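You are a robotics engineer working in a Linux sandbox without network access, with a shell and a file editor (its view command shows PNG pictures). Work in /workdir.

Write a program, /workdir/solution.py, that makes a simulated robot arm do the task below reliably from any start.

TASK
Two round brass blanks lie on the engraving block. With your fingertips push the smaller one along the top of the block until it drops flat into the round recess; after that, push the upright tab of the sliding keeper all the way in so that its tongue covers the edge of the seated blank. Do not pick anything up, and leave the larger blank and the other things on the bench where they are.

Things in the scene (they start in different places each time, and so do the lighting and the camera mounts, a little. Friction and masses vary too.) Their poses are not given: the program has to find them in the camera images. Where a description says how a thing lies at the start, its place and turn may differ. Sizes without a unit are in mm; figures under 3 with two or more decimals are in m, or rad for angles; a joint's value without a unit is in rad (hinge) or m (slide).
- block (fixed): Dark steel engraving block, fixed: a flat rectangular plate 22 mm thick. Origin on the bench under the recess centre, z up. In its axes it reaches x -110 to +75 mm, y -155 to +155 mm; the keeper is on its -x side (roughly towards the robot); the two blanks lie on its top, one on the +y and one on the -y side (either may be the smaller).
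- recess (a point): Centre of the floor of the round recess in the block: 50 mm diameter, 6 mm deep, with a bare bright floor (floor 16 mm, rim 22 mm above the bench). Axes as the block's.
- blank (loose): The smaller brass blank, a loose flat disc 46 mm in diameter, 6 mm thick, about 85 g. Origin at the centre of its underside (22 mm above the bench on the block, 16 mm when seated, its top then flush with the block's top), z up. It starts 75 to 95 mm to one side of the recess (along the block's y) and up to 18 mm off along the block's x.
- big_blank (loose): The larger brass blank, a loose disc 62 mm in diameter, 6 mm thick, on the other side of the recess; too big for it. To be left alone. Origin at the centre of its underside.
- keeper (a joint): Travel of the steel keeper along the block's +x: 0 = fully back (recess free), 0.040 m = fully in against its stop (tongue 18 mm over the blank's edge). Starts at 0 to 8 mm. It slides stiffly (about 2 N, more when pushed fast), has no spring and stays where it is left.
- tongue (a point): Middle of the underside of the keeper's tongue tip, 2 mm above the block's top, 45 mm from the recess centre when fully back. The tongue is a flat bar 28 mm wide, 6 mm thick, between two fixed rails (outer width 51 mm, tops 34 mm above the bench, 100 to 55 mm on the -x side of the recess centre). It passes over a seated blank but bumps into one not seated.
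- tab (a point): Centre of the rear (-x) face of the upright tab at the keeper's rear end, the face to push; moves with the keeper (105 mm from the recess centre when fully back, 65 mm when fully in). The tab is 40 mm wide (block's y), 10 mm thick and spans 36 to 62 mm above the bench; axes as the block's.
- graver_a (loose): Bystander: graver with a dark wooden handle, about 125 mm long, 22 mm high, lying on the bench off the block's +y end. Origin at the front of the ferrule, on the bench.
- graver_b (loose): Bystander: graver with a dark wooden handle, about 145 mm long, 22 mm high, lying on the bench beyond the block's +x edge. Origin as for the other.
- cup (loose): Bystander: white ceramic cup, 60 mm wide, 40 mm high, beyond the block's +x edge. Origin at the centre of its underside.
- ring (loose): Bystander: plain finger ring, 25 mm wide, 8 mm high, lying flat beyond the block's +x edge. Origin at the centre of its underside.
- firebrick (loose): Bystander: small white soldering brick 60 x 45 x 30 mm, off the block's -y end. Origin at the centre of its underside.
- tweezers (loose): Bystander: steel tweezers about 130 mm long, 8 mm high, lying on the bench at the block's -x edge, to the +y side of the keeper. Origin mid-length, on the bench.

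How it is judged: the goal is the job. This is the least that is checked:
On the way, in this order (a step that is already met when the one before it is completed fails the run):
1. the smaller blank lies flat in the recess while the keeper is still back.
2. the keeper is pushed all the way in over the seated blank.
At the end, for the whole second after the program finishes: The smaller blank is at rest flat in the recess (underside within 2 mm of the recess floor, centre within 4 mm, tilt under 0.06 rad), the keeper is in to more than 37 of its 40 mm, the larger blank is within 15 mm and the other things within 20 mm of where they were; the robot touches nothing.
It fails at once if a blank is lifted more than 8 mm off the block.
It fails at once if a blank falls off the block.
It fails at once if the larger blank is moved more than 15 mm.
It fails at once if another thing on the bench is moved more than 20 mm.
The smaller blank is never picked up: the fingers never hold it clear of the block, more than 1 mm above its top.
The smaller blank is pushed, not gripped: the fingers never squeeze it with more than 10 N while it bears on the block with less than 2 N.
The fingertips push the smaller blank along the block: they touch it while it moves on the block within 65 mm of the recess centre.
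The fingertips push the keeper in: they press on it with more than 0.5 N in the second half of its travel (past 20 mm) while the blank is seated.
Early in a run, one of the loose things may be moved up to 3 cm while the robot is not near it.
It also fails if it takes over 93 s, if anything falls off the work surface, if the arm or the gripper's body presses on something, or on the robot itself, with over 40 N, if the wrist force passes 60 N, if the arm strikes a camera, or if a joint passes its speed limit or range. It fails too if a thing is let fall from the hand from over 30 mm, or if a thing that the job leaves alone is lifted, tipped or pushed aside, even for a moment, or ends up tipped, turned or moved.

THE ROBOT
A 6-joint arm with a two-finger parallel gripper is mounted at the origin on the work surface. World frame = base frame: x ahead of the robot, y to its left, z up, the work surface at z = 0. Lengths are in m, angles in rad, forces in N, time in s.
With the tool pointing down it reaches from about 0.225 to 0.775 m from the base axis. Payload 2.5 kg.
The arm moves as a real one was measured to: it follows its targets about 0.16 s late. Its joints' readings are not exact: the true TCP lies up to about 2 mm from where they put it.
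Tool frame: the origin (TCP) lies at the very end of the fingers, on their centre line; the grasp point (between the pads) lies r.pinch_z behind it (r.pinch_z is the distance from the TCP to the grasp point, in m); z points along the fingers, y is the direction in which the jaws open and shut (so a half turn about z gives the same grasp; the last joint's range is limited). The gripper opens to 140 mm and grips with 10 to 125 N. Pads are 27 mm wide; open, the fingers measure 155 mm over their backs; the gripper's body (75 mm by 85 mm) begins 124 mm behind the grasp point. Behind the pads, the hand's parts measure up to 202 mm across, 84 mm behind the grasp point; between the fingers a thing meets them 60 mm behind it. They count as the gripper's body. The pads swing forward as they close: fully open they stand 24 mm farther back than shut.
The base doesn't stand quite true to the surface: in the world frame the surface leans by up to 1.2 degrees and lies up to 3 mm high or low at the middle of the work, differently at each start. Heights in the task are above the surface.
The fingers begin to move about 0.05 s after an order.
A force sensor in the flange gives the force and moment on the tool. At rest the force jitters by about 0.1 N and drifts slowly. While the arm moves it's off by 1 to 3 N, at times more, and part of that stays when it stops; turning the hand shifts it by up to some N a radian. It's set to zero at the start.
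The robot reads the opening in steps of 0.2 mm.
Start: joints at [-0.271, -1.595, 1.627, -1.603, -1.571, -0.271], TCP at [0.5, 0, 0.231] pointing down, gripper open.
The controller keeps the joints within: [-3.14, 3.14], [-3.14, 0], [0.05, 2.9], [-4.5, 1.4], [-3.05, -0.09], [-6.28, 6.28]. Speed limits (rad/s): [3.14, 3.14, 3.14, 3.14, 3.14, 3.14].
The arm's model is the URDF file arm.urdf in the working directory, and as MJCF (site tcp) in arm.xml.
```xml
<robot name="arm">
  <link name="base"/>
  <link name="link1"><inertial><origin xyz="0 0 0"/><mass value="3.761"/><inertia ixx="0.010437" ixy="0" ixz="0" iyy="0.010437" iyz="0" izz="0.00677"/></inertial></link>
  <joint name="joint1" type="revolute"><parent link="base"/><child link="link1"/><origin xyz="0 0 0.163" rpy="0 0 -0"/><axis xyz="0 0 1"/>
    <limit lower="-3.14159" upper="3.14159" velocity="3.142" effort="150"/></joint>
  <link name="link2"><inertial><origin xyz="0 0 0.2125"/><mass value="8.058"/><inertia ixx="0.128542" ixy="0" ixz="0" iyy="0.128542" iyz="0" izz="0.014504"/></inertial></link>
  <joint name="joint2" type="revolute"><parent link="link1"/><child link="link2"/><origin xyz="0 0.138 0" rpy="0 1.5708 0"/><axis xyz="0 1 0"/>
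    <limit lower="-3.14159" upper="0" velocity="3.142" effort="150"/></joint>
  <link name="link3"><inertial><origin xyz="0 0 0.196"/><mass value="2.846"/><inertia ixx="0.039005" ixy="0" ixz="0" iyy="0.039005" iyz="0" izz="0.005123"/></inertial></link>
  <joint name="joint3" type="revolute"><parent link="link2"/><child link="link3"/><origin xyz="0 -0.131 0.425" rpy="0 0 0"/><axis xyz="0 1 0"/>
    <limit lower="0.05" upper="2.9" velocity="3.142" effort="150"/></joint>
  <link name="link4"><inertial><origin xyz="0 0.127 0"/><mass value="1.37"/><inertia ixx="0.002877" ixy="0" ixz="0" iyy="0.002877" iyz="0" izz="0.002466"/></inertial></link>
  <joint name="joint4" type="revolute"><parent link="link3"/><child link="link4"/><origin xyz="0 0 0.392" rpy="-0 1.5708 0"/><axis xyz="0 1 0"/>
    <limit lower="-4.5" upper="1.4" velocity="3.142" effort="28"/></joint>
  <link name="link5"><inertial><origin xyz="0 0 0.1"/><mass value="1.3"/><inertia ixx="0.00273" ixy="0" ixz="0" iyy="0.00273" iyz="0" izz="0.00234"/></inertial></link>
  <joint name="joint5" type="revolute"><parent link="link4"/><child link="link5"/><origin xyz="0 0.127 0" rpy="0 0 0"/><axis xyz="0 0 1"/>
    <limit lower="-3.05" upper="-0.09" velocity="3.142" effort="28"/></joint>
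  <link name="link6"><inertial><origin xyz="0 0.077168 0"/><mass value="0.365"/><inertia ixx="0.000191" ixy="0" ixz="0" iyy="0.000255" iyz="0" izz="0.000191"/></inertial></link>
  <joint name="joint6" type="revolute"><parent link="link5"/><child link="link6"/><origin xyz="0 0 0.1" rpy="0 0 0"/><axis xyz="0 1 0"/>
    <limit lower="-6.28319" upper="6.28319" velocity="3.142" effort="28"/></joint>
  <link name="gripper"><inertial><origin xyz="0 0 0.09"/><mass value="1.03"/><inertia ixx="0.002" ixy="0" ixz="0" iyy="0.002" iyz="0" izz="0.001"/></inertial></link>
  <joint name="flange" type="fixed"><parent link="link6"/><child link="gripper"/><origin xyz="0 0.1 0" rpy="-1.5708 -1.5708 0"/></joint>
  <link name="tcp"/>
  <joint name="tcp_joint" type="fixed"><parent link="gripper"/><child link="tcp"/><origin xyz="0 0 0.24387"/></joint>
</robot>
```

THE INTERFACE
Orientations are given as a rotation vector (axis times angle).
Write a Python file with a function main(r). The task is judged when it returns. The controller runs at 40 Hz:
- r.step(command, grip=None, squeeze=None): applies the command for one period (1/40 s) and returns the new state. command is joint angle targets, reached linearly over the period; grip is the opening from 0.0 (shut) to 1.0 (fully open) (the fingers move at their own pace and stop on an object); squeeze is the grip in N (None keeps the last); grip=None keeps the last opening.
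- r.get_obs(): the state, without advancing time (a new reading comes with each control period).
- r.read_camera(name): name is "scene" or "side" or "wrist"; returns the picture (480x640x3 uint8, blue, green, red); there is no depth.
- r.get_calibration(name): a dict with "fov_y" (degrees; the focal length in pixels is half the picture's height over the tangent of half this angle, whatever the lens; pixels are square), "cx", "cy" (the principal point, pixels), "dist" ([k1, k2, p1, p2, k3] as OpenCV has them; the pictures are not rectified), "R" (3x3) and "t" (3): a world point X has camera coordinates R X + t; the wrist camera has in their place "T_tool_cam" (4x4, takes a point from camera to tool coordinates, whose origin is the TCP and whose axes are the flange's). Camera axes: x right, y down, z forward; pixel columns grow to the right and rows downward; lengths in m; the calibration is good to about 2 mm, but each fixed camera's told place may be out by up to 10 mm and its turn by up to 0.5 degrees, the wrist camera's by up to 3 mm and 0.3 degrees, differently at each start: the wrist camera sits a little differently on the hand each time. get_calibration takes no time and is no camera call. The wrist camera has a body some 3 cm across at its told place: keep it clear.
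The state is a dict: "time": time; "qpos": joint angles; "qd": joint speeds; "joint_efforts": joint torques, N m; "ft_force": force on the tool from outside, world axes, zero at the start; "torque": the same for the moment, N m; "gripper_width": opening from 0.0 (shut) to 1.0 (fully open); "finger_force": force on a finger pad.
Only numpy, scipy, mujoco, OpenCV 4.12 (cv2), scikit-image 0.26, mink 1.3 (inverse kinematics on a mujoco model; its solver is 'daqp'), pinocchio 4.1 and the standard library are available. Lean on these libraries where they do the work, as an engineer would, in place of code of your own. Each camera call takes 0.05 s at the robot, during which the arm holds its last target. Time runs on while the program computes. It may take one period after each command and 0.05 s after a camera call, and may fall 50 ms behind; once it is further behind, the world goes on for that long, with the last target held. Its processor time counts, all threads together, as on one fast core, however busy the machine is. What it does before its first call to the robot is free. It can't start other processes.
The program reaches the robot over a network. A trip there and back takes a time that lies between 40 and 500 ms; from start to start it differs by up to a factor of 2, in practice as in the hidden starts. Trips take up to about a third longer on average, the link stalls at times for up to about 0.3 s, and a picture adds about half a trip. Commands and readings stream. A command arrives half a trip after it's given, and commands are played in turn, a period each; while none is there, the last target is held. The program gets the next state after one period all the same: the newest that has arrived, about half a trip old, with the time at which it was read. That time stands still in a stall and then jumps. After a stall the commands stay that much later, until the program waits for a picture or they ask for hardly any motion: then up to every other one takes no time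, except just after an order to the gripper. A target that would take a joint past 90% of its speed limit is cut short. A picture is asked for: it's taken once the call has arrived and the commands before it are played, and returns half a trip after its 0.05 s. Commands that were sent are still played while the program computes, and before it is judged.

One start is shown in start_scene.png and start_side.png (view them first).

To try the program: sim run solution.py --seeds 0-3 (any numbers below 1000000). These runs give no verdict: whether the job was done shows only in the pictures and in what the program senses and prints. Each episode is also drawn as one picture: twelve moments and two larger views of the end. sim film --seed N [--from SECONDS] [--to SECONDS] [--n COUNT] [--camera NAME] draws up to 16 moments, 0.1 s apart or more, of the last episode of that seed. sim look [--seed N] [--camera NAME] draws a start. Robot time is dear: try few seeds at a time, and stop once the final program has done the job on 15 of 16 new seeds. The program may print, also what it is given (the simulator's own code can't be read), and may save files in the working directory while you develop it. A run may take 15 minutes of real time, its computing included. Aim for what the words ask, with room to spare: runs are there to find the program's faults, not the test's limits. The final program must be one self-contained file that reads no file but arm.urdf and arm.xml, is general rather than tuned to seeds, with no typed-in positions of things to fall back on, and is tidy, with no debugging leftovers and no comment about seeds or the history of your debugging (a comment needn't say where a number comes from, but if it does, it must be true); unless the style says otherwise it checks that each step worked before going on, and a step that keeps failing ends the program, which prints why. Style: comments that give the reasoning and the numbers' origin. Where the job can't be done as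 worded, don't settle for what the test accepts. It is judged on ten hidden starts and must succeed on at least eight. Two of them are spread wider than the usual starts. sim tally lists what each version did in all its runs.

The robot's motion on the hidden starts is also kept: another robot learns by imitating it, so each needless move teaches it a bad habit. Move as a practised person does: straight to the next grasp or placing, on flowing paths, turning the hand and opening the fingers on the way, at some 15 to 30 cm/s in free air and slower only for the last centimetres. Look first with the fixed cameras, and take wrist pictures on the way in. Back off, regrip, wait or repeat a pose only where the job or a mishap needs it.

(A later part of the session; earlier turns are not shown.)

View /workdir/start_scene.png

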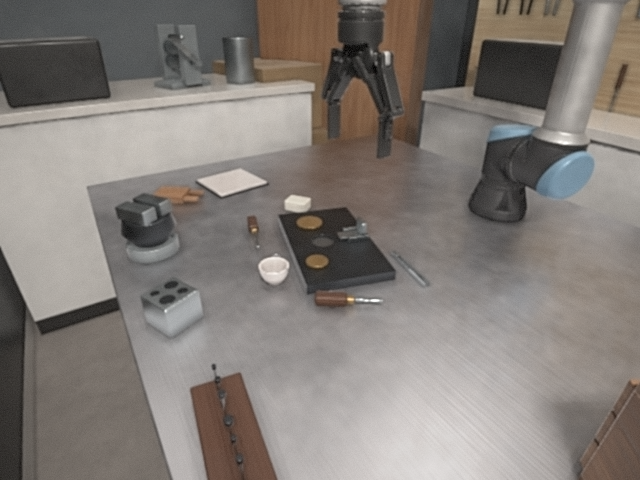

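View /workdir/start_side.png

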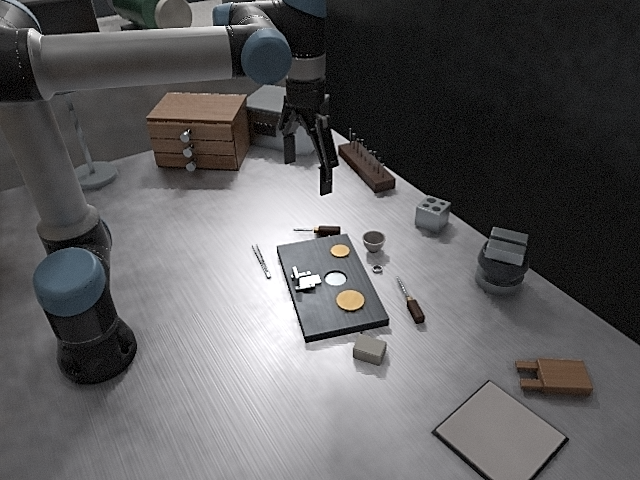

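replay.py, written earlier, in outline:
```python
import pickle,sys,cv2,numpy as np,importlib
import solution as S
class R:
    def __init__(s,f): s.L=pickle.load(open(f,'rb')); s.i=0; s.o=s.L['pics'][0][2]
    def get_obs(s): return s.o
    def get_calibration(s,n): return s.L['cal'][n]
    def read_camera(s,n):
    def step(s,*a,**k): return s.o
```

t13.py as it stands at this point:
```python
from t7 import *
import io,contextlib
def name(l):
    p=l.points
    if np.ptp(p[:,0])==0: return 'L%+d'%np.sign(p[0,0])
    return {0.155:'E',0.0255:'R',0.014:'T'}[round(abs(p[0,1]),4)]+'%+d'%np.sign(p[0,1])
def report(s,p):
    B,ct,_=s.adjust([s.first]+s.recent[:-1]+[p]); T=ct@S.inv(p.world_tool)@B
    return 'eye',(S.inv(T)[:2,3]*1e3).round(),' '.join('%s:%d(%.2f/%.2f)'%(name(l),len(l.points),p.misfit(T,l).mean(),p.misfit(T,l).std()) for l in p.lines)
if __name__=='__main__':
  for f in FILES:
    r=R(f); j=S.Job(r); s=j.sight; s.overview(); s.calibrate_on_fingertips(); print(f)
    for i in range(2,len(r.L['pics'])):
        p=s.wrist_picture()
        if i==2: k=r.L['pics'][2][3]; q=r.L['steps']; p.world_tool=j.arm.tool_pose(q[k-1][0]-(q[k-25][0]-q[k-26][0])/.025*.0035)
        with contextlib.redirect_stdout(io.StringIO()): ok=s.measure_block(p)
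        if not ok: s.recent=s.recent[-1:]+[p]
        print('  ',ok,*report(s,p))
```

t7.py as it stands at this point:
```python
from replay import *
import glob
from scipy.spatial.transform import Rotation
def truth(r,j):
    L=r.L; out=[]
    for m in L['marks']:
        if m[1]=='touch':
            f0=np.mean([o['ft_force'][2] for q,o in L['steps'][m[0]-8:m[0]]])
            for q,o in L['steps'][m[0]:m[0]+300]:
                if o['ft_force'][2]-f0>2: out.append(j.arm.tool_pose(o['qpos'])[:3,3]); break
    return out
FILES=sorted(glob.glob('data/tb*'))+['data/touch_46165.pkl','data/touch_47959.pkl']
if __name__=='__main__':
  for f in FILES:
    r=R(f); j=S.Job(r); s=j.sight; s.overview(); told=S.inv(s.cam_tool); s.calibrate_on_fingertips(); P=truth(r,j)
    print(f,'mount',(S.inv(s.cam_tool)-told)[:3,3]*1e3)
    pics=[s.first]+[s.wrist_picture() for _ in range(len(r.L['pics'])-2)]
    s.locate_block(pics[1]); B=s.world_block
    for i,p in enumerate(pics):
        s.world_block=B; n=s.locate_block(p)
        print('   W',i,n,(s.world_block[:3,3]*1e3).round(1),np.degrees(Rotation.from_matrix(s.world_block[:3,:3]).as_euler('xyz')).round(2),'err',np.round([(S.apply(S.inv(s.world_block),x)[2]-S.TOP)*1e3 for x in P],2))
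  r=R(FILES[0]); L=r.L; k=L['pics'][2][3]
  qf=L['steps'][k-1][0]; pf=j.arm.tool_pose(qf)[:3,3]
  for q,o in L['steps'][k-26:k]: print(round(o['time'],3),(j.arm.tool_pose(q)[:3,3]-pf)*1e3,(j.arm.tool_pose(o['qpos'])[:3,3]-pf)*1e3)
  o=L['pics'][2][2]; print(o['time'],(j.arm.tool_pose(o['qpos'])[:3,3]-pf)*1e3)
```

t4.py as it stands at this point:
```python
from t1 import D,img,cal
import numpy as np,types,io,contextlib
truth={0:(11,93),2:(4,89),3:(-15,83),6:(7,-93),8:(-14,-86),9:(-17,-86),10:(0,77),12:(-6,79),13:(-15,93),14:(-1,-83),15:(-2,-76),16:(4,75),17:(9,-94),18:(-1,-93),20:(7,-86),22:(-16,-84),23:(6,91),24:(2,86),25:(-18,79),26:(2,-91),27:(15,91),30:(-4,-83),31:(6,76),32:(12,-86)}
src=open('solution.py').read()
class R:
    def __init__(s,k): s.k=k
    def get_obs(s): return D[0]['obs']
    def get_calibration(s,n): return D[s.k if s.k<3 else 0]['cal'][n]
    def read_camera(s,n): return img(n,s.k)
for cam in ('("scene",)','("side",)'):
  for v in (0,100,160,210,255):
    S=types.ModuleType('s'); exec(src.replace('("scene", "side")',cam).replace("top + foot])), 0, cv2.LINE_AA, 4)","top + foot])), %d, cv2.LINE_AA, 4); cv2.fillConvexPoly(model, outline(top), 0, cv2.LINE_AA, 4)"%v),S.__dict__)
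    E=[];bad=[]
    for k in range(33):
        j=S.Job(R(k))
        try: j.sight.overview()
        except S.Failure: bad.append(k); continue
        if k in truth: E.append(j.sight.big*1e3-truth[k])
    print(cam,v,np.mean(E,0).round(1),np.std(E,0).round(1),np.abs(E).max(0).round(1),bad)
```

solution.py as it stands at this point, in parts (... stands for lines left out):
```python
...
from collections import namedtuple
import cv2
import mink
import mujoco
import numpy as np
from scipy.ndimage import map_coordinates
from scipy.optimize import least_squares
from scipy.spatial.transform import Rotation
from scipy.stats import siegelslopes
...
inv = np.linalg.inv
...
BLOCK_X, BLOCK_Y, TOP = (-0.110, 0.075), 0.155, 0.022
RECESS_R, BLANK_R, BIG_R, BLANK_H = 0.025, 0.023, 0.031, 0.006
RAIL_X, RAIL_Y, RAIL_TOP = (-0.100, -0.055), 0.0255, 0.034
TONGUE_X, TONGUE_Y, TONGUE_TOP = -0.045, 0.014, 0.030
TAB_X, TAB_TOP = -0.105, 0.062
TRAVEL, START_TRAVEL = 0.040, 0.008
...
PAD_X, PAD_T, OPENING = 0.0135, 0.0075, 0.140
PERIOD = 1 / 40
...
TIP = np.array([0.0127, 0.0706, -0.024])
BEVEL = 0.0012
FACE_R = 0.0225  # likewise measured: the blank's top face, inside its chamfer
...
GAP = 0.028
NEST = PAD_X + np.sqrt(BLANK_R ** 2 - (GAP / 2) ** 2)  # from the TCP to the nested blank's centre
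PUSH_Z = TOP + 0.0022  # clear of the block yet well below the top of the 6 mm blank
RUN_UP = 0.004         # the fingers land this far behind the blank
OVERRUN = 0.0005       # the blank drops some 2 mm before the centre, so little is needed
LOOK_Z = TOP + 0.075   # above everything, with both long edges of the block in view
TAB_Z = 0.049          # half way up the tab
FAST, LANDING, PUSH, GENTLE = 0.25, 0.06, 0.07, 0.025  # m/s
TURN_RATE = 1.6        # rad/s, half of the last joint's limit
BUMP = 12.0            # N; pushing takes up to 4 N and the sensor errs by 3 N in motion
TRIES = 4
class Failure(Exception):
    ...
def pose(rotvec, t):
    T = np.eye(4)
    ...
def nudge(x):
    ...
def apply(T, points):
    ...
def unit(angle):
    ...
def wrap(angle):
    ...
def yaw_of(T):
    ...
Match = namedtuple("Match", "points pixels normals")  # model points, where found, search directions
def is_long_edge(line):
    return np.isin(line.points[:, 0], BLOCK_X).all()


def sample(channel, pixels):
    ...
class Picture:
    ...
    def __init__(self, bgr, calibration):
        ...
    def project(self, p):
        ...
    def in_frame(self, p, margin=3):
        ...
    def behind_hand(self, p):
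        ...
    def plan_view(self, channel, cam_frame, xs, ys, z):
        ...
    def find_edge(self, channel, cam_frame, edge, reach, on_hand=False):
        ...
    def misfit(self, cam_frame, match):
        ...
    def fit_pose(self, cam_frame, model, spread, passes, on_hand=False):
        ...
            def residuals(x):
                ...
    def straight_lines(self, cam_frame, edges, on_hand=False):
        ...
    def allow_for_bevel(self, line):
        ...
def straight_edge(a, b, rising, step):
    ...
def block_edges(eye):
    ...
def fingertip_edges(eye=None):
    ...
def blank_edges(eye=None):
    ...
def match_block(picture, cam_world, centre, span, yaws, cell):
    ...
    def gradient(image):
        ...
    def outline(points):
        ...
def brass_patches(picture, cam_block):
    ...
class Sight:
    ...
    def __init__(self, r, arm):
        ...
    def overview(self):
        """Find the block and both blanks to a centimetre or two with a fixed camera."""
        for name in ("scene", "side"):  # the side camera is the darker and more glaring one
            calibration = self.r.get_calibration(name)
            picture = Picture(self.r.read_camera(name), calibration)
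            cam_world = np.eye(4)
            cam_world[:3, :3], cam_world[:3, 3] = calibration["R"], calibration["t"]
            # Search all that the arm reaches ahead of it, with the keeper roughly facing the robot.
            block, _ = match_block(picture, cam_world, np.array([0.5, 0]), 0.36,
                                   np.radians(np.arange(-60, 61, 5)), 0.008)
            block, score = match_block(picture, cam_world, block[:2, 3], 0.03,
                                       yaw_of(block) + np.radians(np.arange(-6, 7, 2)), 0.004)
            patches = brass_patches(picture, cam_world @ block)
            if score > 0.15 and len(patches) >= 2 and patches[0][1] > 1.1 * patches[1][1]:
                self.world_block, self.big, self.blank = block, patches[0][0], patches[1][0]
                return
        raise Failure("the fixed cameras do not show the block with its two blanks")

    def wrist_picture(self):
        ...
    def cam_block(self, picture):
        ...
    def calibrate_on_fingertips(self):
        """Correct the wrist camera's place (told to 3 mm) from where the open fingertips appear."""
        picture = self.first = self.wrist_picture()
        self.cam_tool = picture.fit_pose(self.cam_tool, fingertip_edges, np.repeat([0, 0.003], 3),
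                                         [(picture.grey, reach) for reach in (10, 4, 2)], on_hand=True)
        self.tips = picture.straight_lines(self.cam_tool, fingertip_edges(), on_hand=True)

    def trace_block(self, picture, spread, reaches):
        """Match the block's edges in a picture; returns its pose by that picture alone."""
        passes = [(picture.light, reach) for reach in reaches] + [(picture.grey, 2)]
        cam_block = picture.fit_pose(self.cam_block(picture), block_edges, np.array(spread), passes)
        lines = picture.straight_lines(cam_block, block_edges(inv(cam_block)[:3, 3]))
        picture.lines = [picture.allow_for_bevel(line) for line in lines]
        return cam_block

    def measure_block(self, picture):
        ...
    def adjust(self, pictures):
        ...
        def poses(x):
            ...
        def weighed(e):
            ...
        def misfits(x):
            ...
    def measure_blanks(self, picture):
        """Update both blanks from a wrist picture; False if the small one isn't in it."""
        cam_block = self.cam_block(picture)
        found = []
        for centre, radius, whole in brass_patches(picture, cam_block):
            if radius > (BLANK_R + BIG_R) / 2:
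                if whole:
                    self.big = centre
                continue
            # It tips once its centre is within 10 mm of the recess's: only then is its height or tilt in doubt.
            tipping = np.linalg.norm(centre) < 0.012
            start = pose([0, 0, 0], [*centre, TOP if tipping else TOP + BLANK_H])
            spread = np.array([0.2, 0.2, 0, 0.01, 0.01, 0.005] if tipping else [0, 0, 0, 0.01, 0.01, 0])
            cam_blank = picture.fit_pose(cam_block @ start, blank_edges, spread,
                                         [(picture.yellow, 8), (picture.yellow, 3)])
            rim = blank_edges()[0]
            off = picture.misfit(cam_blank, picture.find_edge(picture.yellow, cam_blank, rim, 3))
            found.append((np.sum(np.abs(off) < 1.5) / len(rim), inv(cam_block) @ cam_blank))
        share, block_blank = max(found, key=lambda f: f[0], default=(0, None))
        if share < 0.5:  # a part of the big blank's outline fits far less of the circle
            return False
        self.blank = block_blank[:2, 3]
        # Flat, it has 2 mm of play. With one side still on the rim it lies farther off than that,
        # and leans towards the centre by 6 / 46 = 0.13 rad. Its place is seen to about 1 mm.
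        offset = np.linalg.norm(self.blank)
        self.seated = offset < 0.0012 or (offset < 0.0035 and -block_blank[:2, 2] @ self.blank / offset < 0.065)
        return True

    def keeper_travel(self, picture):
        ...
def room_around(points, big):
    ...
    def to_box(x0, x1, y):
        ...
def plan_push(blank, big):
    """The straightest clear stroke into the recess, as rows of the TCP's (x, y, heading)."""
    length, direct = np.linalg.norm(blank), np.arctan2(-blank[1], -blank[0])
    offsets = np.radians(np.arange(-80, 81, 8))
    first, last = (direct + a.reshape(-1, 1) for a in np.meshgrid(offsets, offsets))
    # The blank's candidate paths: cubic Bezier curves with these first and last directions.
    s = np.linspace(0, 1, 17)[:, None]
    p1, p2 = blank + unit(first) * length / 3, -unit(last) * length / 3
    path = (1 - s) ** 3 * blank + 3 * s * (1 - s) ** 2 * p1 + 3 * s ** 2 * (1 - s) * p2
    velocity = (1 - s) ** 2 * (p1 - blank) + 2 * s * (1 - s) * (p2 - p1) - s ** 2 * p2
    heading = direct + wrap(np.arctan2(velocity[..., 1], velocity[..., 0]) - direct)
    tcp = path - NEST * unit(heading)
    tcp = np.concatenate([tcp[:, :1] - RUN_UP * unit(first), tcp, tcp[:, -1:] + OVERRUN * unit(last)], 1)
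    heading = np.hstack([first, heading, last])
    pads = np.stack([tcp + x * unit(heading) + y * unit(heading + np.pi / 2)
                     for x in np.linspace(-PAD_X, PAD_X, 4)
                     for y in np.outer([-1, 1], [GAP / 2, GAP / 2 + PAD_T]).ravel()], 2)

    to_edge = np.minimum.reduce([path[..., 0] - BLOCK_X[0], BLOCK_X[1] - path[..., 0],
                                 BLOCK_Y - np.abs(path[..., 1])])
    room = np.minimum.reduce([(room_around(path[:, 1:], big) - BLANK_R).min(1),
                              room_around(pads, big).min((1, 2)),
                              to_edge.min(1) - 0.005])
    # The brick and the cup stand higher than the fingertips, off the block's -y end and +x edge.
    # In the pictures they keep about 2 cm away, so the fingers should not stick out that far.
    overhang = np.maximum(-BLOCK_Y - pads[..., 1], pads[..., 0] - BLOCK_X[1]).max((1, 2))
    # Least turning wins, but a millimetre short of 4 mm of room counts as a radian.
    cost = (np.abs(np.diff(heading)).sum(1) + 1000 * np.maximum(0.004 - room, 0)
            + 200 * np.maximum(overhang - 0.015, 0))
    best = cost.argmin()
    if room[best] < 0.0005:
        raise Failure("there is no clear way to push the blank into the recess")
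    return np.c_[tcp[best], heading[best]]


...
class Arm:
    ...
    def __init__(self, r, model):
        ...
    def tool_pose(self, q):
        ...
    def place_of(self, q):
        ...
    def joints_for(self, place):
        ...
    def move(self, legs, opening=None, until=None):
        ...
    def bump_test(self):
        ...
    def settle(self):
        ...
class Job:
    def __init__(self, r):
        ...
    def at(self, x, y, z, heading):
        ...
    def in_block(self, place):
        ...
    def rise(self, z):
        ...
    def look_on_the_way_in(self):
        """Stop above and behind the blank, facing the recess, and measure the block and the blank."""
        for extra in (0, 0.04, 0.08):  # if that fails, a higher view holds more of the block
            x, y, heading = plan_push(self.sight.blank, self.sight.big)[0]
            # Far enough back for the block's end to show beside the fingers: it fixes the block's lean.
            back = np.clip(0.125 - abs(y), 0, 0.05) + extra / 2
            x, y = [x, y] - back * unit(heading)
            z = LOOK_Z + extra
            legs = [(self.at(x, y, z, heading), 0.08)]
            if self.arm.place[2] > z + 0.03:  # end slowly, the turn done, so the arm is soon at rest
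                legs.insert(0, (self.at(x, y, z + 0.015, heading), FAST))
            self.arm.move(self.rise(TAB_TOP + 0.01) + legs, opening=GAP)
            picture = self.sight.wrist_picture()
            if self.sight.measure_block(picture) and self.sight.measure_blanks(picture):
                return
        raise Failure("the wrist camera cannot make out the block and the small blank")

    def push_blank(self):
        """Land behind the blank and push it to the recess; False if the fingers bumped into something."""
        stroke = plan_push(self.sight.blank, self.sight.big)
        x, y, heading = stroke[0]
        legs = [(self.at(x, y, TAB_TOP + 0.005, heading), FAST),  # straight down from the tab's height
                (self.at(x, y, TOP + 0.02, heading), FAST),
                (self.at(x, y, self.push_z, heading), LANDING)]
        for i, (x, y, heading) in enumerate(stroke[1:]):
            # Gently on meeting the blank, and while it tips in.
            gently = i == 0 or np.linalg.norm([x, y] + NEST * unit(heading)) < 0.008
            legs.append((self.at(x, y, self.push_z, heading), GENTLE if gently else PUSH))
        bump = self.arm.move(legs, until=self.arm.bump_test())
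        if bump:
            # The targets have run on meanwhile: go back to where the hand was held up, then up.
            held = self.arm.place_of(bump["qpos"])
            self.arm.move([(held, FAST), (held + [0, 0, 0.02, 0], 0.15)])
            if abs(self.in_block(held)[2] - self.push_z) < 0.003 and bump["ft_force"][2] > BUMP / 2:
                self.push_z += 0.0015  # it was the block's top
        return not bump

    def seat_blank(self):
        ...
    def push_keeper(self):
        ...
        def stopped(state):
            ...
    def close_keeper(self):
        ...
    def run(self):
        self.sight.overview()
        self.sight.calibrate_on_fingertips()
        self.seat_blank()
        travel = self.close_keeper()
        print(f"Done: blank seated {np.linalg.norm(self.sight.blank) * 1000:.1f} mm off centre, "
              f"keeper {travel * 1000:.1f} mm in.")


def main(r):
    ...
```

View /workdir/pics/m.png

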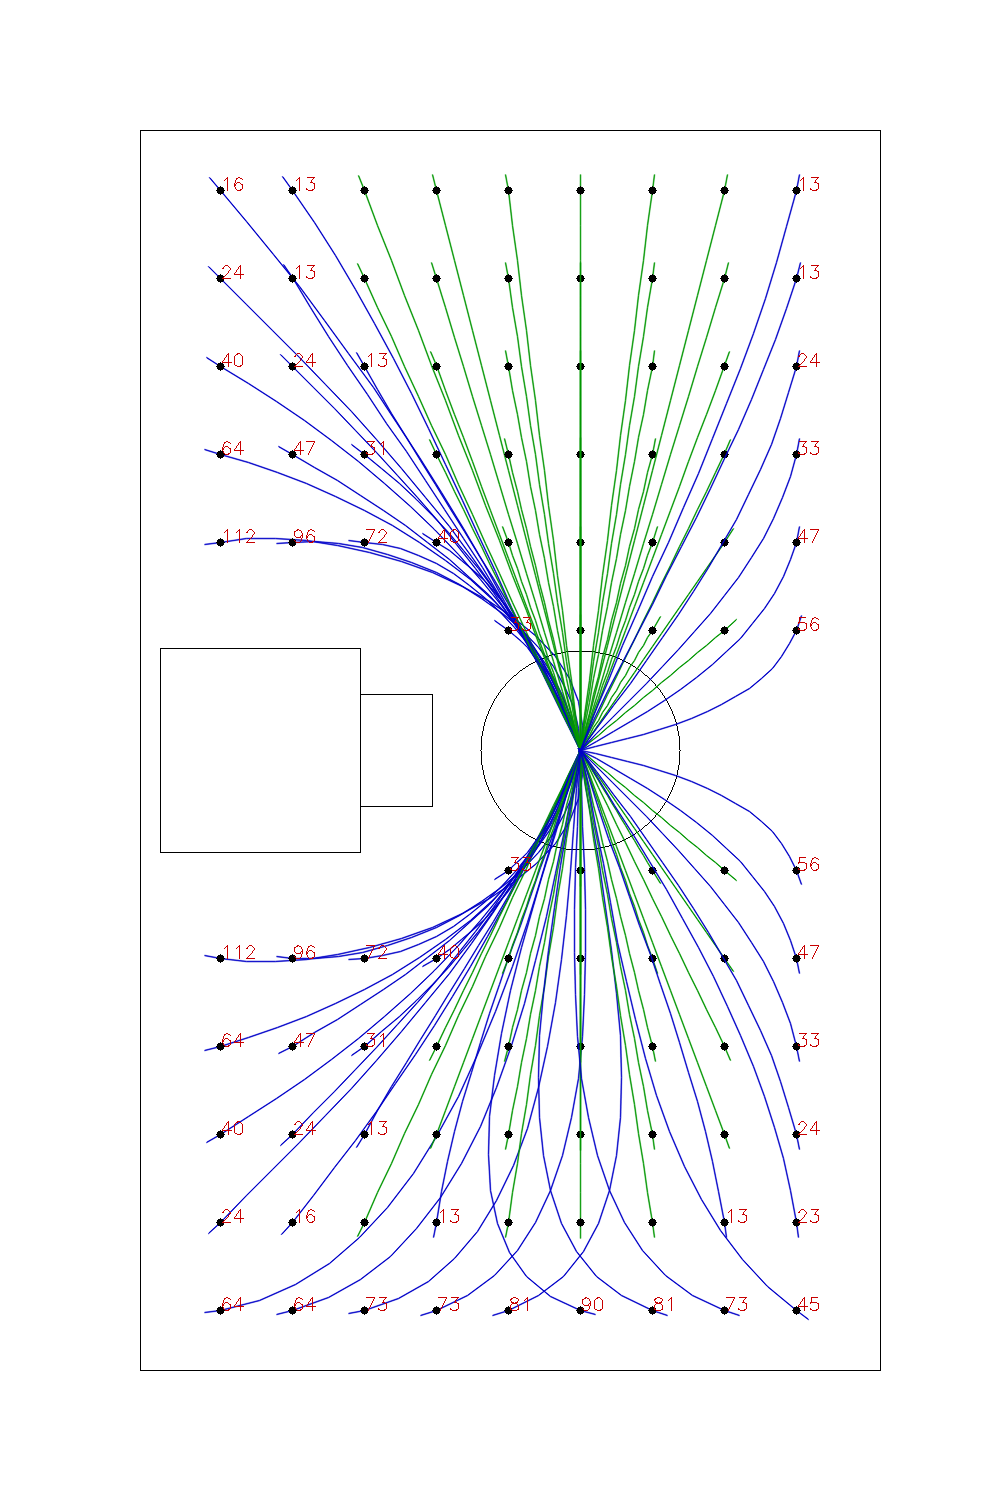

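```bash
cd /workdir; python3 - <<'EOF'
s=open('solution.py').read()
def rep(a,b):
    global s
    assert s.count(a)==1,a
    s=s.replace(a,b)
rep("""            patches = brass_patches(picture, cam_world @ block)
""","""            cam_block = picture.fit_pose(cam_world @ block, block_edges, np.array([0, 0, 0.03, 0.01, 0.015, 0]),
                                         [(picture.light, 8), (picture.light, 3)])
            patches = brass_patches(picture, cam_block)
""")
rep("self.world_block, self.big, self.blank = block, patches[0][0], patches[1][0]","""self.world_block = inv(cam_world) @ cam_block
                self.big, self.blank = patches[0][0], patches[1][0]""")
rep('''as rows of the TCP's (x, y, heading)."""''','''as rows of the TCP's (x, y, heading),
    and the room that it leaves."""''')
rep("""    if room[best] < 0.0005:
        raise Failure("there is no clear way to push the blank into the recess")
    return np.c_[tcp[best], heading[best]]
""",'''    return np.c_[tcp[best], heading[best]], room[best]


def plan_look(blank, big):
    """The TCP's (x, y, heading) nearest the start of the push that gives a good view.

    Both long edges of the block must show, and its near end beside the fingers, which
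    fixes its lean: so the hand faces roughly along the block, from near that end.
    """
    x, y, heading = plan_push(blank, big)[0][0]
    side = np.copysign(1, blank[1])
    along = -side * np.pi / 2
    y = side * np.clip(0.125, side * y, side * blank[1] + 0.09)  # and the blank stays in view
    return np.clip(x, -0.07, 0.05), y, along + np.clip(wrap(heading - along), -0.65, 0.65)
''')
rep("""        stroke = plan_push(self.sight.blank, self.sight.big)
""","""        stroke, room = plan_push(self.sight.blank, self.sight.big)
        if room < 0.0005:
            raise Failure("there is no clear way to push the blank into the recess")
""")
i=s.index("            x, y, heading = plan_push(self.sight.blank, self.sight.big)[0]"); j=s.index("            z = LOOK_Z + extra")
s=s[:i]+"""            x, y, heading = plan_look(self.sight.blank, self.sight.big)
            x, y = [x, y] - extra / 2 * unit(heading)
"""+s[j:]
rep("a higher view holds more of the block","a view from higher and farther back holds more")
open('solution.py','w').write(s)
EOF
cat > t16.py <<'EOF'
from replay import *
import glob
for f in sorted(glob.glob('data/v2*')+glob.glob('data/tb*'))+['data/touch_47959.pkl']:
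    r=R(f); j=S.Job(r); s=j.sight; s.overview(); B,b=s.world_block,s.blank; s.calibrate_on_fingertips(); p=s.wrist_picture(); ok=s.measure_block(p),s.measure_blanks(p)
    print(f,ok,'block err',(S.apply(S.inv(s.world_block),B[:3,3])[:2]*1e3).round(),np.degrees(S.yaw_of(B)-S.yaw_of(s.world_block)).round(1),'blank err',((b-s.blank)*1e3).round())
rng=np.random.default_rng(0); p.opening=S.GAP
for x in np.arange(-.09,.056,.024):
  o=[]
  for y in (-.135,-.11,-.08,-.055,-.005,.005,.055,.08,.11,.135):
    b=np.array([x,y]); big=np.array([0,-.075*np.sign(y)])
    if S.room_around(b,big)<S.BLANK_R: o.append(' '*14); continue
    X,Y,h=S.plan_look(b,big); w=[]
    for k in range(30):
        T=s.cam_tool@S.inv(S.pose([0,0,h],[X+rng.uniform(-.018,.018),Y+rng.uniform(-.022,.022),S.LOOK_Z])@np.diag([1.,-1,-1,1]))
        vis=lambda e:(lambda q:(p.in_frame(q,5)&~p.behind_hand(q)).sum())(S.apply(T,e))
        E=S.block_edges(S.inv(T)[:3,3]); L=[vis(e[:,0]) for e in E if e[0,1,1]>.5]
        w.append([min(L) if len(L)==2 else 0,max([vis(e[:,0]) for e in E if abs(e[0,0,1])==.155]),sum([vis(e[:,0]) for e in E if abs(e[0,0,1])<.05]),vis(S.blank_edges()[0][:,0]+[x,y,.028])])
    o.append('%2d %2d %2d %2d   '%tuple(np.min(w,0)))
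  print('%4d'%(x*1e3),'|'.join(o))
EOF
python3 t16.py; python3 - <<'EOF'
import re
s=open('/workdir/t4.py').read()
s=s[:s.index("for cam in")]+'''
S=types.ModuleType('s'); exec(src,S.__dict__); E=[]
for k in range(33):
    j=S.Job(R(k)); j.sight.overview()
    if k in truth: E.append(j.sight.big*1e3-truth[k])
print(np.mean(E,0).round(1),np.std(E,0).round(1),np.abs(E).max(0).round(1))
'''
open('/workdir/t4b.py','w').write(s)
EOF
python3 t4b.py | tail -1
```

```text
data/tb_43518.pkl (True, True) block err [-10. -10.] 0.4 blank err [2. 2.]
data/tb_45193.pkl (False, True) block err [13. 11.] 1.0 blank err [-1. -2.]
data/tb_45684.pkl (True, True) block err [-4. -9.] 0.7 blank err [3. 5.]
data/tb_45886.pkl (True, True) block err [11.  0.] 0.7 blank err [3. 1.]
data/tb_49793.pkl (True, True) block err [ 2. -3.] 2.1 blank err [ 3. -3.]
data/v2_44355.pkl (True, True) block err [12. 12.] 1.9 blank err [-0. -6.]
data/v2_45870.pkl (True, True) block err [3. 2.] 0.7 blank err [-1.  0.]
data/v2_45886.pkl (True, True) block err [11.  2.] 0.5 blank err [3. 1.]
data/v2_46165.pkl (True, True) block err [-10.  -8.] 1.2 blank err [-1.  3.]
data/v2_47349.pkl (True, True) block err [ -4. -11.] -0.3 blank err [-0.  8.]
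data/v2_48286.pkl (True, True) block err [ 5. 14.] 1.6 blank err [-4.  1.]
data/touch_47959.pkl (True, True) block err [ 0. 31.] 1.4 blank err [-2. -4.]
 -90 13 37  0  0   |20 36 26 27   |21 36 26 54   |19 37 21 72   |              |              |19 33 21 72   |20 32 24 63   |19 32 14 35   |11 42  0 40   
 -66 14 36  0 29   |18 39  0 59   |18 37 16 72   |18 36 16 72   |              |              |18 32 12 72   |21 31 26 64   |19 32  0 50   |17 46  0 55   
 -42 13 37  0 53   |25 30  0 62   |21 34 25 72   |19 36 23 72   |              |              |18 32 12 72   |21 30 20 72   |23 23  0 57   |20 52  0 62   
 -18 18 32 20 61   |30 15  0 63   |34 12  0 72   |31 14  1 72   |              |              |32 11  0 72   |34  9  0 72   |32 17  0 61   |24 59  0 72   
   5 13 36  0 48   |33 19  0 65   |38  0  0 72   |36  2  0 72   |30 25  0 72   |29 32  0 72   |36 11  0 72   |37 16  0 72   |32 20  0 68   |27 59  0 70   
  29 12 42  0 44   |26 30  0 65   |28 28  0 72   |22 32  0 72   |24 32  0 72   |24 39  0 72   |23 40  0 72   |26 33  0 72   |25 37  0 72   |21 55  0 72   
  53  8 46  0 44   |25 34  0 57   |27 30  0 72   |31 23  0 72   |23 33  0 72   |22 37  0 72   |31 33  0 72   |27 37  0 72   |24 40  0 55   |19 50  0 53   
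[-0.7 -8.3] [ 3.8 10.2] [ 7.7 35.5]
```

```bash
cd /workdir; python3 - <<'EOF'
s=open('solution.py').read()
def rep(a,b):
    global s
    assert s.count(a)==1,a
    s=s.replace(a,b)
rep("""    def trace_block(""",'''    def recentre(self):
        """Take the fixed camera's offset out of the overview, if the first wrist picture shows a whole blank."""
        for centre, radius, whole in brass_patches(self.first, self.cam_block(self.first)):
            shift = centre - (self.big if radius > (BLANK_R + BIG_R) / 2 else self.blank)
            if whole and radius > 0.9 * BLANK_R and np.linalg.norm(shift) < 0.05:
                self.world_block = self.world_block @ pose([0, 0, 0], [*shift, 0])
                return

    def trace_block(''')
rep("""        self.sight.calibrate_on_fingertips()
""","""        self.sight.calibrate_on_fingertips()
        self.sight.recentre()
""")
open('solution.py','w').write(s)
EOF
sed -i 's/s.overview(); B,b=s.world_block,s.blank; s.calibrate_on_fingertips();/s.overview(); s.calibrate_on_fingertips(); s.recentre(); B,b=s.world_block,s.blank;/' t16.py; python3 t16.py | head -12
python3 - <<'EOF'
from t13 import *
r=R('data/tb_45193.pkl'); j=S.Job(r); s=j.sight; s.overview(); s.calibrate_on_fingertips(); p=s.wrist_picture(); print(s.measure_block(p),report(s,p),[(name(l),len(l.points)) for l in s.first.lines],s.adjust([s.first,p]))
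EOF
```

```text
data/tb_43518.pkl (True, True) block err [-2. -8.] 0.4 blank err [2. 2.]
data/tb_45193.pkl (False, True) block err [-3. -1.] 1.0 blank err [-1. -2.]
data/tb_45684.pkl (True, True) block err [-0. -5.] 0.7 blank err [3. 5.]
data/tb_45886.pkl (True, True) block err [ 2. -4.] 0.7 blank err [3. 1.]
data/tb_49793.pkl (True, True) block err [-1. -4.] 2.1 blank err [ 3. -3.]
data/v2_44355.pkl (True, True) block err [-1.  1.] 1.9 blank err [-0. -6.]
data/v2_45870.pkl (True, True) block err [ 3. -5.] 0.7 blank err [-1.  0.]
data/v2_45886.pkl (True, True) block err [ 1. -2.] 0.5 blank err [3. 1.]
data/v2_46165.pkl (True, True) block err [-4.  1.] 1.2 blank err [-1.  3.]
data/v2_47349.pkl (True, True) block err [ 0. -5.] -0.3 blank err [-0.  8.]
data/v2_48286.pkl (True, True) block err [1. 3.] 1.6 blank err [-4.  1.]
data/touch_47959.pkl (True, True) block err [ 3. 11.] 1.4 blank err [-2. -4.]
False ('eye', array([ 32., -16.]), 'L-1:38(-0.02/0.08) L+1:49(-0.03/0.07) R+1:19(0.22/0.04) T+1:7(-0.17/0.01)') [('R+1', 19), ('T+1', 7)] (array([[ 0.9533, -0.3015,  0.0161,  0.6404],
       [ 0.3015,  0.9535,  0.005 ,  0.1816],
       [-0.0169,  0.0001,  0.9999, -0.004 ],
       [ 0.    ,  0.    ,  0.    ,  1.    ]]), array([[-0.0028,  1.    ,  0.001 , -0.0245],
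       [-0.9685, -0.0025, -0.2492,  0.0263],
       [-0.2492, -0.0016,  0.9685,  0.2369],
       [ 0.    ,  0.    ,  0.    ,  1.    ]]), np.float64(0.2234532447345989))
```

```bash
cd /workdir; python3 - <<'EOF'
s=open('solution.py').read()
s=s.replace("    return np.isin(line.points[:, 0], BLOCK_X).all()","    return np.ptp(line.points[:, 0]) == 0  # only those run along the block's y")
open('solution.py','w').write(s)
EOF
python3 t16.py | head -12 | grep -c "True, True"
cat > spy.py <<'EOF'
_mb=Sight.measure_blanks
def _spy(self,p):
    ok=_mb(self,p); print('  t=%.1f blank'%self.r.get_obs()['time'],ok,self.blank*1e3,'seated',self.seated); return ok
Sight.measure_blanks=_spy
_mk=Sight.measure_block
def _spy2(self,p):
    ok=_mk(self,p); print('  block',ok,[len(l.points) for l in p.lines]); return ok
Sight.measure_block=_spy2
EOF
for m in short side high low; do cat > fault.py <<EOF
TAG='f$m'; MODE='$m'
_pp=plan_push; _pb=Job.push_blank; _n=[0]
def _push(self):
    global plan_push
    _n[0]+=1
    if _n[0]==1:
        def bad(b,big):
            st,room=_pp(b,big); u=unit(st[-1,2]); w=np.linspace(0,1,len(st))[:,None]
            if MODE=='short': st[:,:2]-=w*0.0055*u
            if MODE=='side': st[:,:2]+=w*0.0042*u[::-1]*[1,-1]
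            return st,room
        plan_push=bad
        self.push_z+={'high':0.004,'low':-0.0037}.get(MODE,0)
    ok=_pb(self); plan_push=_pp; print('  push',ok,'z',self.push_z); return ok
Job.push_blank=_push
EOF
cat solution.py rec.py spy.py fault.py > dev_$m.py; done
sim run dev_short.py --seeds 3; sim run dev_side.py --seeds 6; sim run dev_high.py --seeds 7; sim run dev_low.py --seeds 10
```

```text
12
seed 3: ran (13.94 s, 0.25 s of it while the program computed)
  peaks (forces smoothed over 0.04 s; joint_speed as a share of its limit): {'wrist_N': 14.79, 'joint_speed': 0.51}
  printed:
      block True [35, 23, 38, 17, 7]
      t=3.8 blank True [-16.8917 -95.878 ] seated False
      push True z 0.0242
      block True [18, 19, 7, 40]
      t=7.3 blank True [0.0903 0.8052] seated True
    Done: blank seated 0.8 mm off centre, keeper 39.6 mm in.
    key 47856
seed 3 drawn, picture: /workdir/pics/film_18_3.png
1 run
seed 6: ran (14.02 s, 0.25 s of it while the program computed)
  peaks (forces smoothed over 0.04 s; joint_speed as a share of its limit): {'wrist_N': 14.57, 'joint_speed': 0.54}
  printed:
      block True [48, 19, 7, 27, 39]
      t=3.5 blank True [-56.4198  98.2613] seated False
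      push True z 0.0242
      block True [35, 43]
      t=7.3 blank True [ 0.1304 -0.2273] seated True
    Done: blank seated 0.3 mm off centre, keeper 39.6 mm in.
    key 46151
seed 6 drawn, picture: /workdir/pics/film_19_6.png
1 run
seed 7: ran (21.27 s, 0.37 s of it while the program computed)
  peaks (forces smoothed over 0.04 s; joint_speed as a share of its limit): {'wrist_N': 15.18, 'joint_speed': 0.48}
  printed:
      block True [35, 39, 41]
      t=3.8 blank True [   7.6831 -107.3838] seated False
      push True z 0.0282
      block True [29, 19, 7, 39]
      t=7.7 blank False [   7.6831 -107.3838] seated False
    The blank is not seated yet; looking again.
      block True [34, 33, 40]
      t=10.8 blank True [   7.6875 -107.4979] seated False
      push True z 0.026699999999999998
      block True [30, 19, 7, 39]
      t=14.8 blank True [ 0.7152 -3.0726] seated True
    Done: blank seated 3.2 mm off centre, keeper 39.6 mm in.
    key 47584
seed 7 drawn, picture: /workdir/pics/film_20_7.png
1 run
seed 10: ran (17.51 s, 0.28 s of it while the program computed)
  peaks (forces smoothed over 0.04 s; joint_speed as a share of its limit): {'wrist_N': 43.79, 'joint_speed': 0.6}
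  printed:
      block True [34, 29, 45]
      t=3.9 blank True [  22.1821 -100.7545] seated False
      push True z 0.020499999999999997
      block True [31, 19, 7, 38]
      t=7.9 blank True [ 0.4386 -0.6454] seated True
    The keeper is only 25.0 mm in.
    Done: blank seated 0.8 mm off centre, keeper 39.8 mm in.
    key 48613
seed 10 drawn, picture: /workdir/pics/film_21_10.png
1 run
```

```bash
cd /workdir; cat > t17.py <<'EOF'
from replay import *
np.set_printoptions(precision=1,suppress=True,linewidth=200)
r=R('data/flow_48613.pkl'); j=S.Job(r); s=j.sight; s.overview(); s.calibrate_on_fingertips(); s.measure_block(s.wrist_picture()); L=r.L; Bi=S.inv(s.world_block)
print([p[3] for p in L['pics']])
for i in range(L['pics'][2][3]+40,L['pics'][4][3],5):
    q,o=L['steps'][i]
    print(i,round(o['time'],2),S.apply(Bi,j.arm.tool_pose(q)[:3,3])*1e3,S.apply(Bi,j.arm.tool_pose(o['qpos'])[:3,3])*1e3,Bi[:3,:3]@(o['ft_force']),round(o['finger_force'],1))
rows=[]
for f,idx in(('fhigh_47584',(-2,-1)),('fshort_47856',(-2,-1)),('flow_48613',(3,4))):
    P=pickle.load(open('data/%s.pkl'%f,'rb'))['pics']; g=lambda im:(255*(im/255.)**.7).astype(np.uint8)
    rows.append(np.hstack([cv2.resize(g(P[idx[0]][1][150:310,170:360]),None,fx=3.5,fy=3.5,interpolation=cv2.INTER_CUBIC),cv2.resize(g(P[idx[1]][1][180:340,230:490]),None,fx=3.5,fy=3.5,interpolation=cv2.INTER_CUBIC)]))
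cv2.imwrite('pics/m.png',np.vstack(rows))
EOF
python3 t17.py
```

View /workdir/pics/m.png

```text
[0, 0, 73, 202, 296, 469]
113 4.93 [  27.5 -124.7   20.5] [  29.9 -135.3   50.2] [ 2.2 -1.7 -0.1] 0.0
118 5.04 [  25.6 -116.3   20.5] [  29.8 -135.6   38. ] [ 2.1 -3.4 -0.1] 0.0
123 5.17 [  23.7 -107.8   20.5] [  29.8 -135.4   28.5] [ 1.7 -2.2 -0.3] 0.0
128 5.31 [ 21.8 -99.2  20.5] [  29.5 -134.3   22.9] [ 2.2 -2.6  0.1] 0.0
133 5.43 [ 20.  -90.7  20.5] [  28.7 -130.6   21. ] [ 2.6 -2.5  0. ] 0.2
138 5.54 [ 18.1 -82.2  20.5] [  27.7 -125.4   20.8] [ 2.3 -4.8  1.3] 0.9
143 5.68 [ 16.2 -73.6  20.5] [  25.8 -116.4   20.8] [ 2.7 -4.8  1.9] 1.0
148 5.78 [ 14.3 -65.1  20.5] [  24.3 -109.7   20.8] [ 2.8 -4.3  1.9] 1.0
153 5.92 [ 12.4 -56.5  20.5] [  22.4 -100.9   20.8] [ 2.8 -3.3  2.3] 1.0
158 6.05 [ 10.6 -48.4  20.5] [ 20.9 -94.1  20.8] [ 2.6 -4.2  2. ] 1.0
163 6.17 [  9.4 -42.5  20.5] [ 19.2 -86.2  20.7] [ 2.7 -5.1  2.1] 1.0
168 6.28 [  8.6 -39.1  20.5] [ 17.7 -79.5  20.8] [ 3.3 -4.9  2.2] 1.0
173 6.42 [  7.9 -36.   20.5] [ 15.4 -69.3  20.7] [ 2.5 -5.1  1.7] 1.0
178 6.55 [  7.3 -33.   20.5] [ 13.6 -60.7  20.7] [ 2.1 -4.8  1.9] 1.0
183 6.68 [  6.8 -31.   20.5] [ 11.6 -51.9  20.7] [ 3.3 -4.6  1.5] 1.0
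188 6.81 [  6.7 -30.5  20.5] [ 10.2 -45.3  20.7] [ 2.9 -4.2  2.3] 1.0
193 6.92 [  6.7 -30.5  20.5] [  9.3 -41.4  20.7] [ 3.1 -4.3  2. ] 1.0
198 7.05 [  6.7 -30.5  20.5] [  8.5 -37.8  20.7] [ 2.7 -4.2  2. ] 1.0
203 7.95 [  6.7 -30.5  20.6] [  7.  -30.8  20.7] [ 2.3 -4.3  2.2] 1.0
208 8.07 [  6.7 -30.5  24.3] [  7.  -30.9  20.7] [ 2.4 -4.8  2.2] 1.0
213 8.2 [  2.8 -29.4  37.2] [  7.  -30.9  20.7] [ 2.3 -4.8  2.6] 1.0
218 8.3 [-14.  -24.9  53.6] [  7.  -30.8  20.7] [ 2.4 -4.5  2.2] 1.0
223 8.44 [-34.1 -19.5  65.3] [  4.8 -31.4  20.8] [-35.4  -8.2  40.9] 19.8
228 8.53 [-33.5 -19.7  64.6] [  6.6 -30.6  21.3] [ 2.2 -2.8 -0.4] 0.0
233 8.7 [-30.9 -20.7  61. ] [  5.  -30.1  29.6] [ 2.5 -2.6 -1. ] 0.0
238 8.82 [-26.8 -22.4  55.3] [ -3.  -27.9  42.3] [ 3.2 -2.5 -1.6] 0.0
243 8.94 [-22.5 -24.1  49.4] [-19.2 -23.5  55.9] [-0.1 -2.2  0.2] 0.0
248 9.06 [-18.2 -25.8  43.5] [-29.9 -20.5  63.2] [ 1.7 -2.2  0.1] 0.0
253 9.2 [-13.9 -27.6  37.6] [-32.  -20.2  63.4] [ 1.7 -2.2 -0.3] 0.0
258 9.31 [ -9.7 -29.3  31.8] [-30.2 -21.   60.3] [ 1.5 -2.5 -0.4] 0.0
263 9.45 [ -6.9 -30.7  31.3] [-26.  -22.7  54.3] [ 1.5 -2.2 -0.2] 0.0
268 9.57 [ -8.2 -31.2  46.2] [-21.8 -24.4  48.5] [ 1.7 -2.1 -0.2] 0.0
273 9.68 [-11.8 -31.2  69.2] [-18.4 -25.7  43.8] [ 1.8 -2.   0.1] 0.0
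278 9.78 [-14.1 -31.2  83.9] [-15.  -27.1  39.1] [ 1.7 -2.7  0.7] 0.0
283 9.95 [-14.6 -31.2  86.8] [ -9.5 -29.4  32. ] [ 1.9 -2.1 -0.2] 0.0
288 10.06 [-14.6 -31.2  86.8] [ -8.  -30.5  33.7] [ 1.9 -2.5 -1.2] 0.0
293 10.18 [-14.6 -31.2  86.8] [ -8.8 -31.   46.2] [ 2.2 -2.2 -0.8] 0.0
```

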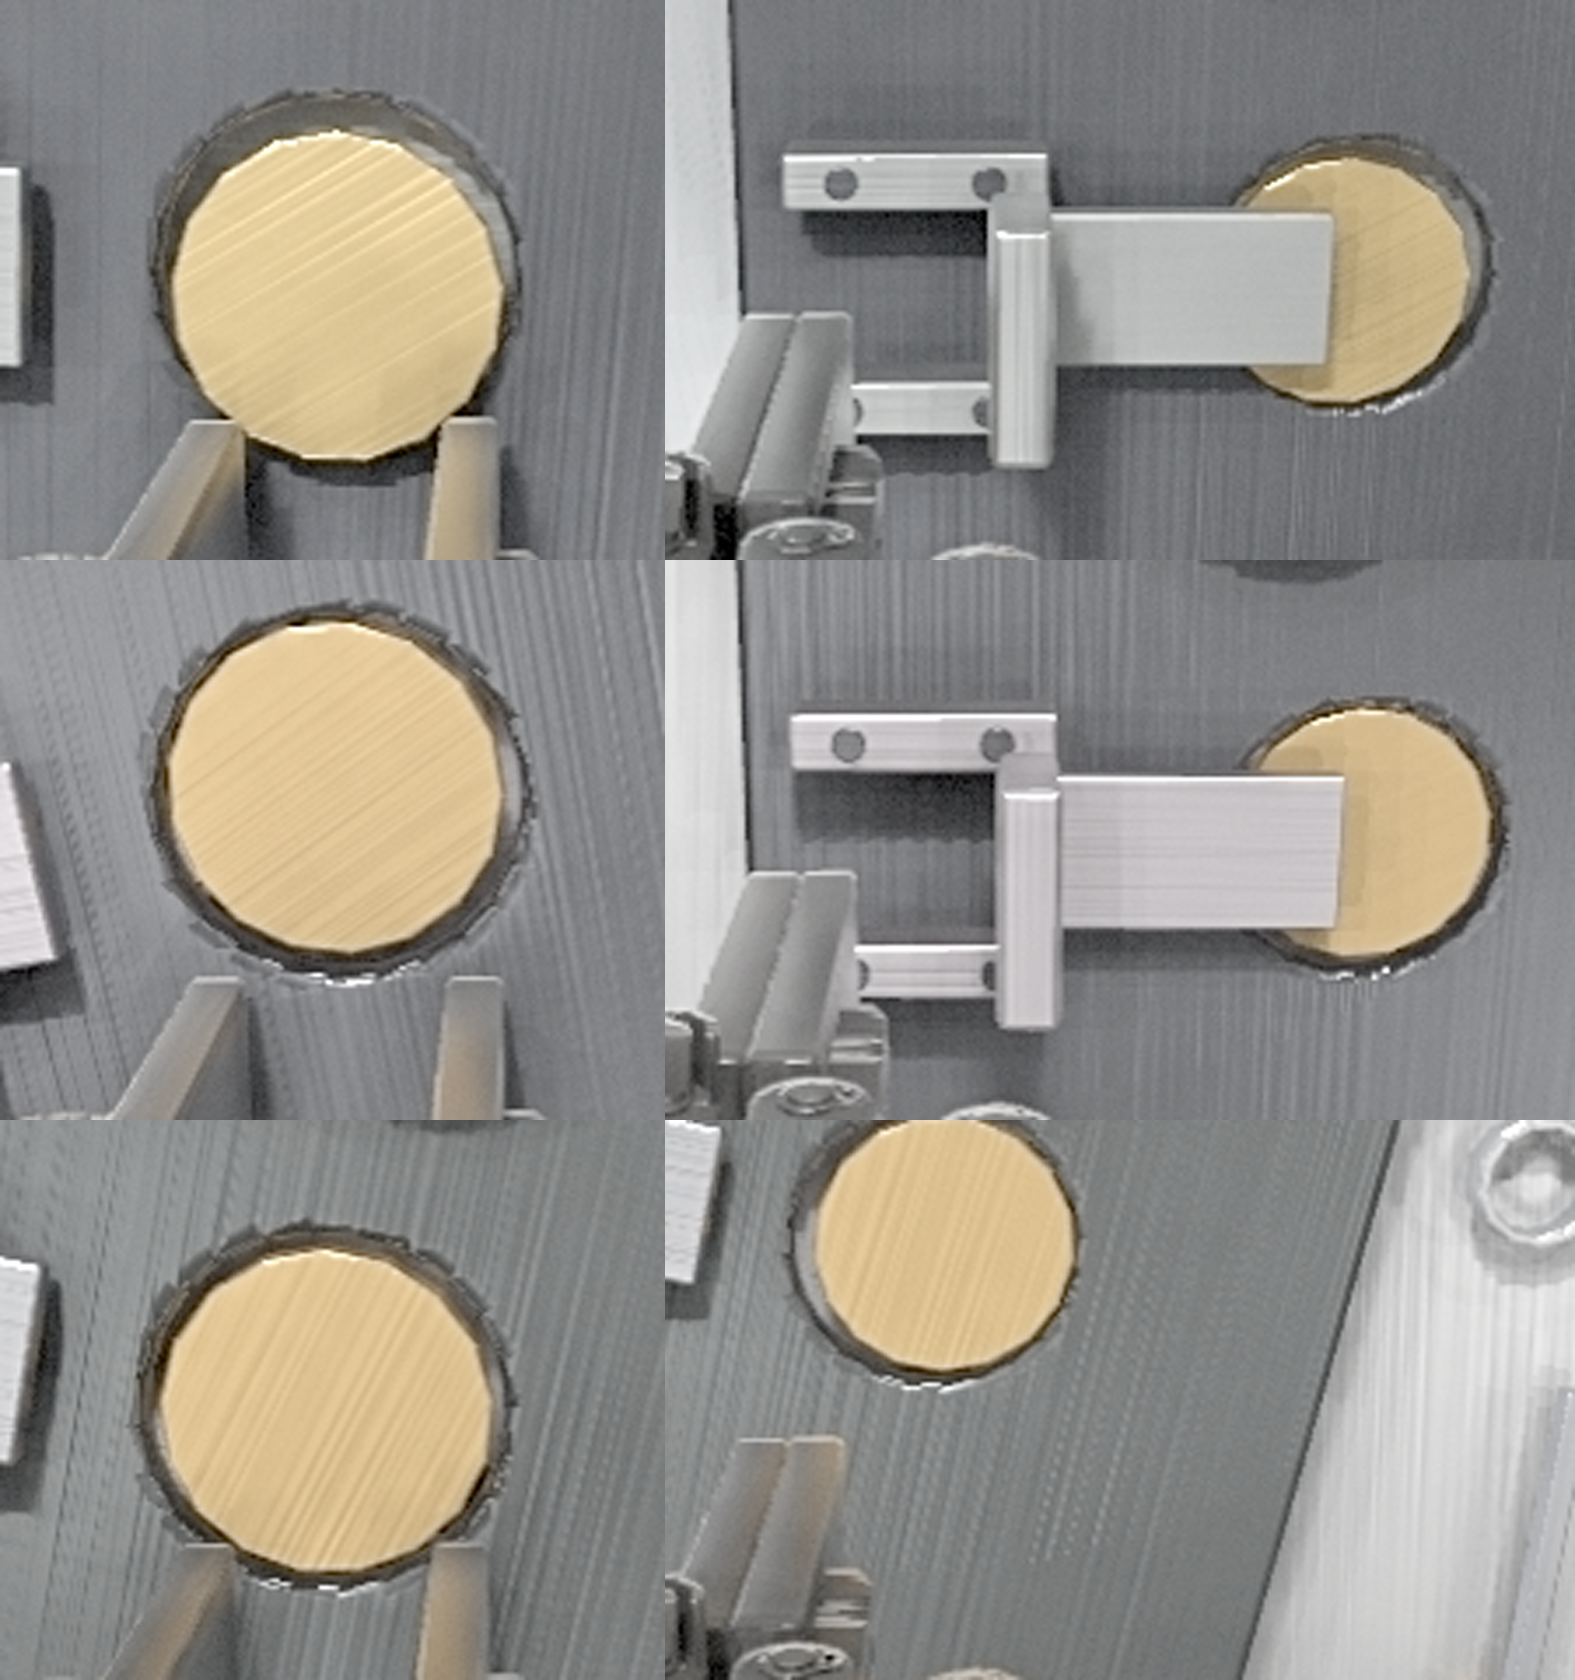

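```bash
cd /workdir; cat > t18.py <<'EOF'
from replay import *
import glob
src=open('solution.py').read().replace("        self.blank = block_blank[:2, 3]\n","        self.blank = block_blank[:2, 3]; self.bb=block_blank\n")
import types; S=types.ModuleType('s'); exec(src,S.__dict__)
for f in sorted(glob.glob('data/v2*')+glob.glob('data/f*')+glob.glob('data/v3*')):
    r=R(f); j=S.Job(r); s=j.sight; s.overview(); s.calibrate_on_fingertips(); s.recentre()
    for i in range(2,len(r.L['pics'])-1):
        p=s.wrist_picture(); ok=s.measure_block(p)
        if s.measure_blanks(p) and np.linalg.norm(s.blank)<.012:
            T=S.inv(s.world_block)@p.world_tool; u=T[:2,0]; v=u[::-1]*[-1,1]; o=np.linalg.norm(s.blank)
            print(f,ok,'along %.1f side %.1f z %.1f lean %.3f (along %.3f side %.3f) tcp z %.1f'%(s.blank@u*1e3,s.blank@v*1e3,s.bb[2,3]*1e3-22,-s.bb[:2,2]@s.blank/o,s.bb[:2,2]@u,s.bb[:2,2]@v,T[2,3]*1e3-22),s.seated)
EOF
python3 t18.py
```

```text
data/fhigh_47584.pkl True along -3.1 side -0.5 z 2.6 lean 0.045 (along 0.054 side -0.053) tcp z 4.9 True
data/flow_48613.pkl True along -0.7 side -0.3 z -0.7 lean 0.001 (along 0.003 side -0.003) tcp z -1.1 True
data/flow_48613.pkl True along 0.1 side -1.8 z 1.4 lean 0.013 (along 0.017 side 0.014) tcp z 65.0 True
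data/fshort_47856.pkl True along 0.8 side 0.1 z 0.0 lean -0.002 (along 0.001 side 0.010) tcp z 1.6 True
data/fside_46151.pkl True along 0.3 side 0.0 z 0.3 lean -0.013 (along 0.013 side -0.002) tcp z 1.2 True
data/v2_44355.pkl True along -0.2 side 0.1 z 0.0 lean 0.001 (along -0.002 side -0.006) tcp z 2.0 True
data/v2_45870.pkl True along 0.9 side -0.6 z 0.4 lean 0.008 (along 0.012 side 0.033) tcp z 2.3 True
data/v2_45886.pkl True along 1.6 side 0.6 z -0.0 lean -0.010 (along 0.010 side 0.003) tcp z 1.1 True
data/v2_46165.pkl True along 2.4 side 0.3 z 0.9 lean 0.019 (along -0.020 side 0.010) tcp z 1.9 True
data/v2_47349.pkl True along 0.7 side 0.1 z -0.8 lean -0.018 (along 0.018 side 0.005) tcp z 1.4 True
data/v2_48286.pkl True along -0.9 side -0.2 z -1.3 lean 0.033 (along 0.035 side -0.009) tcp z 2.0 True
```

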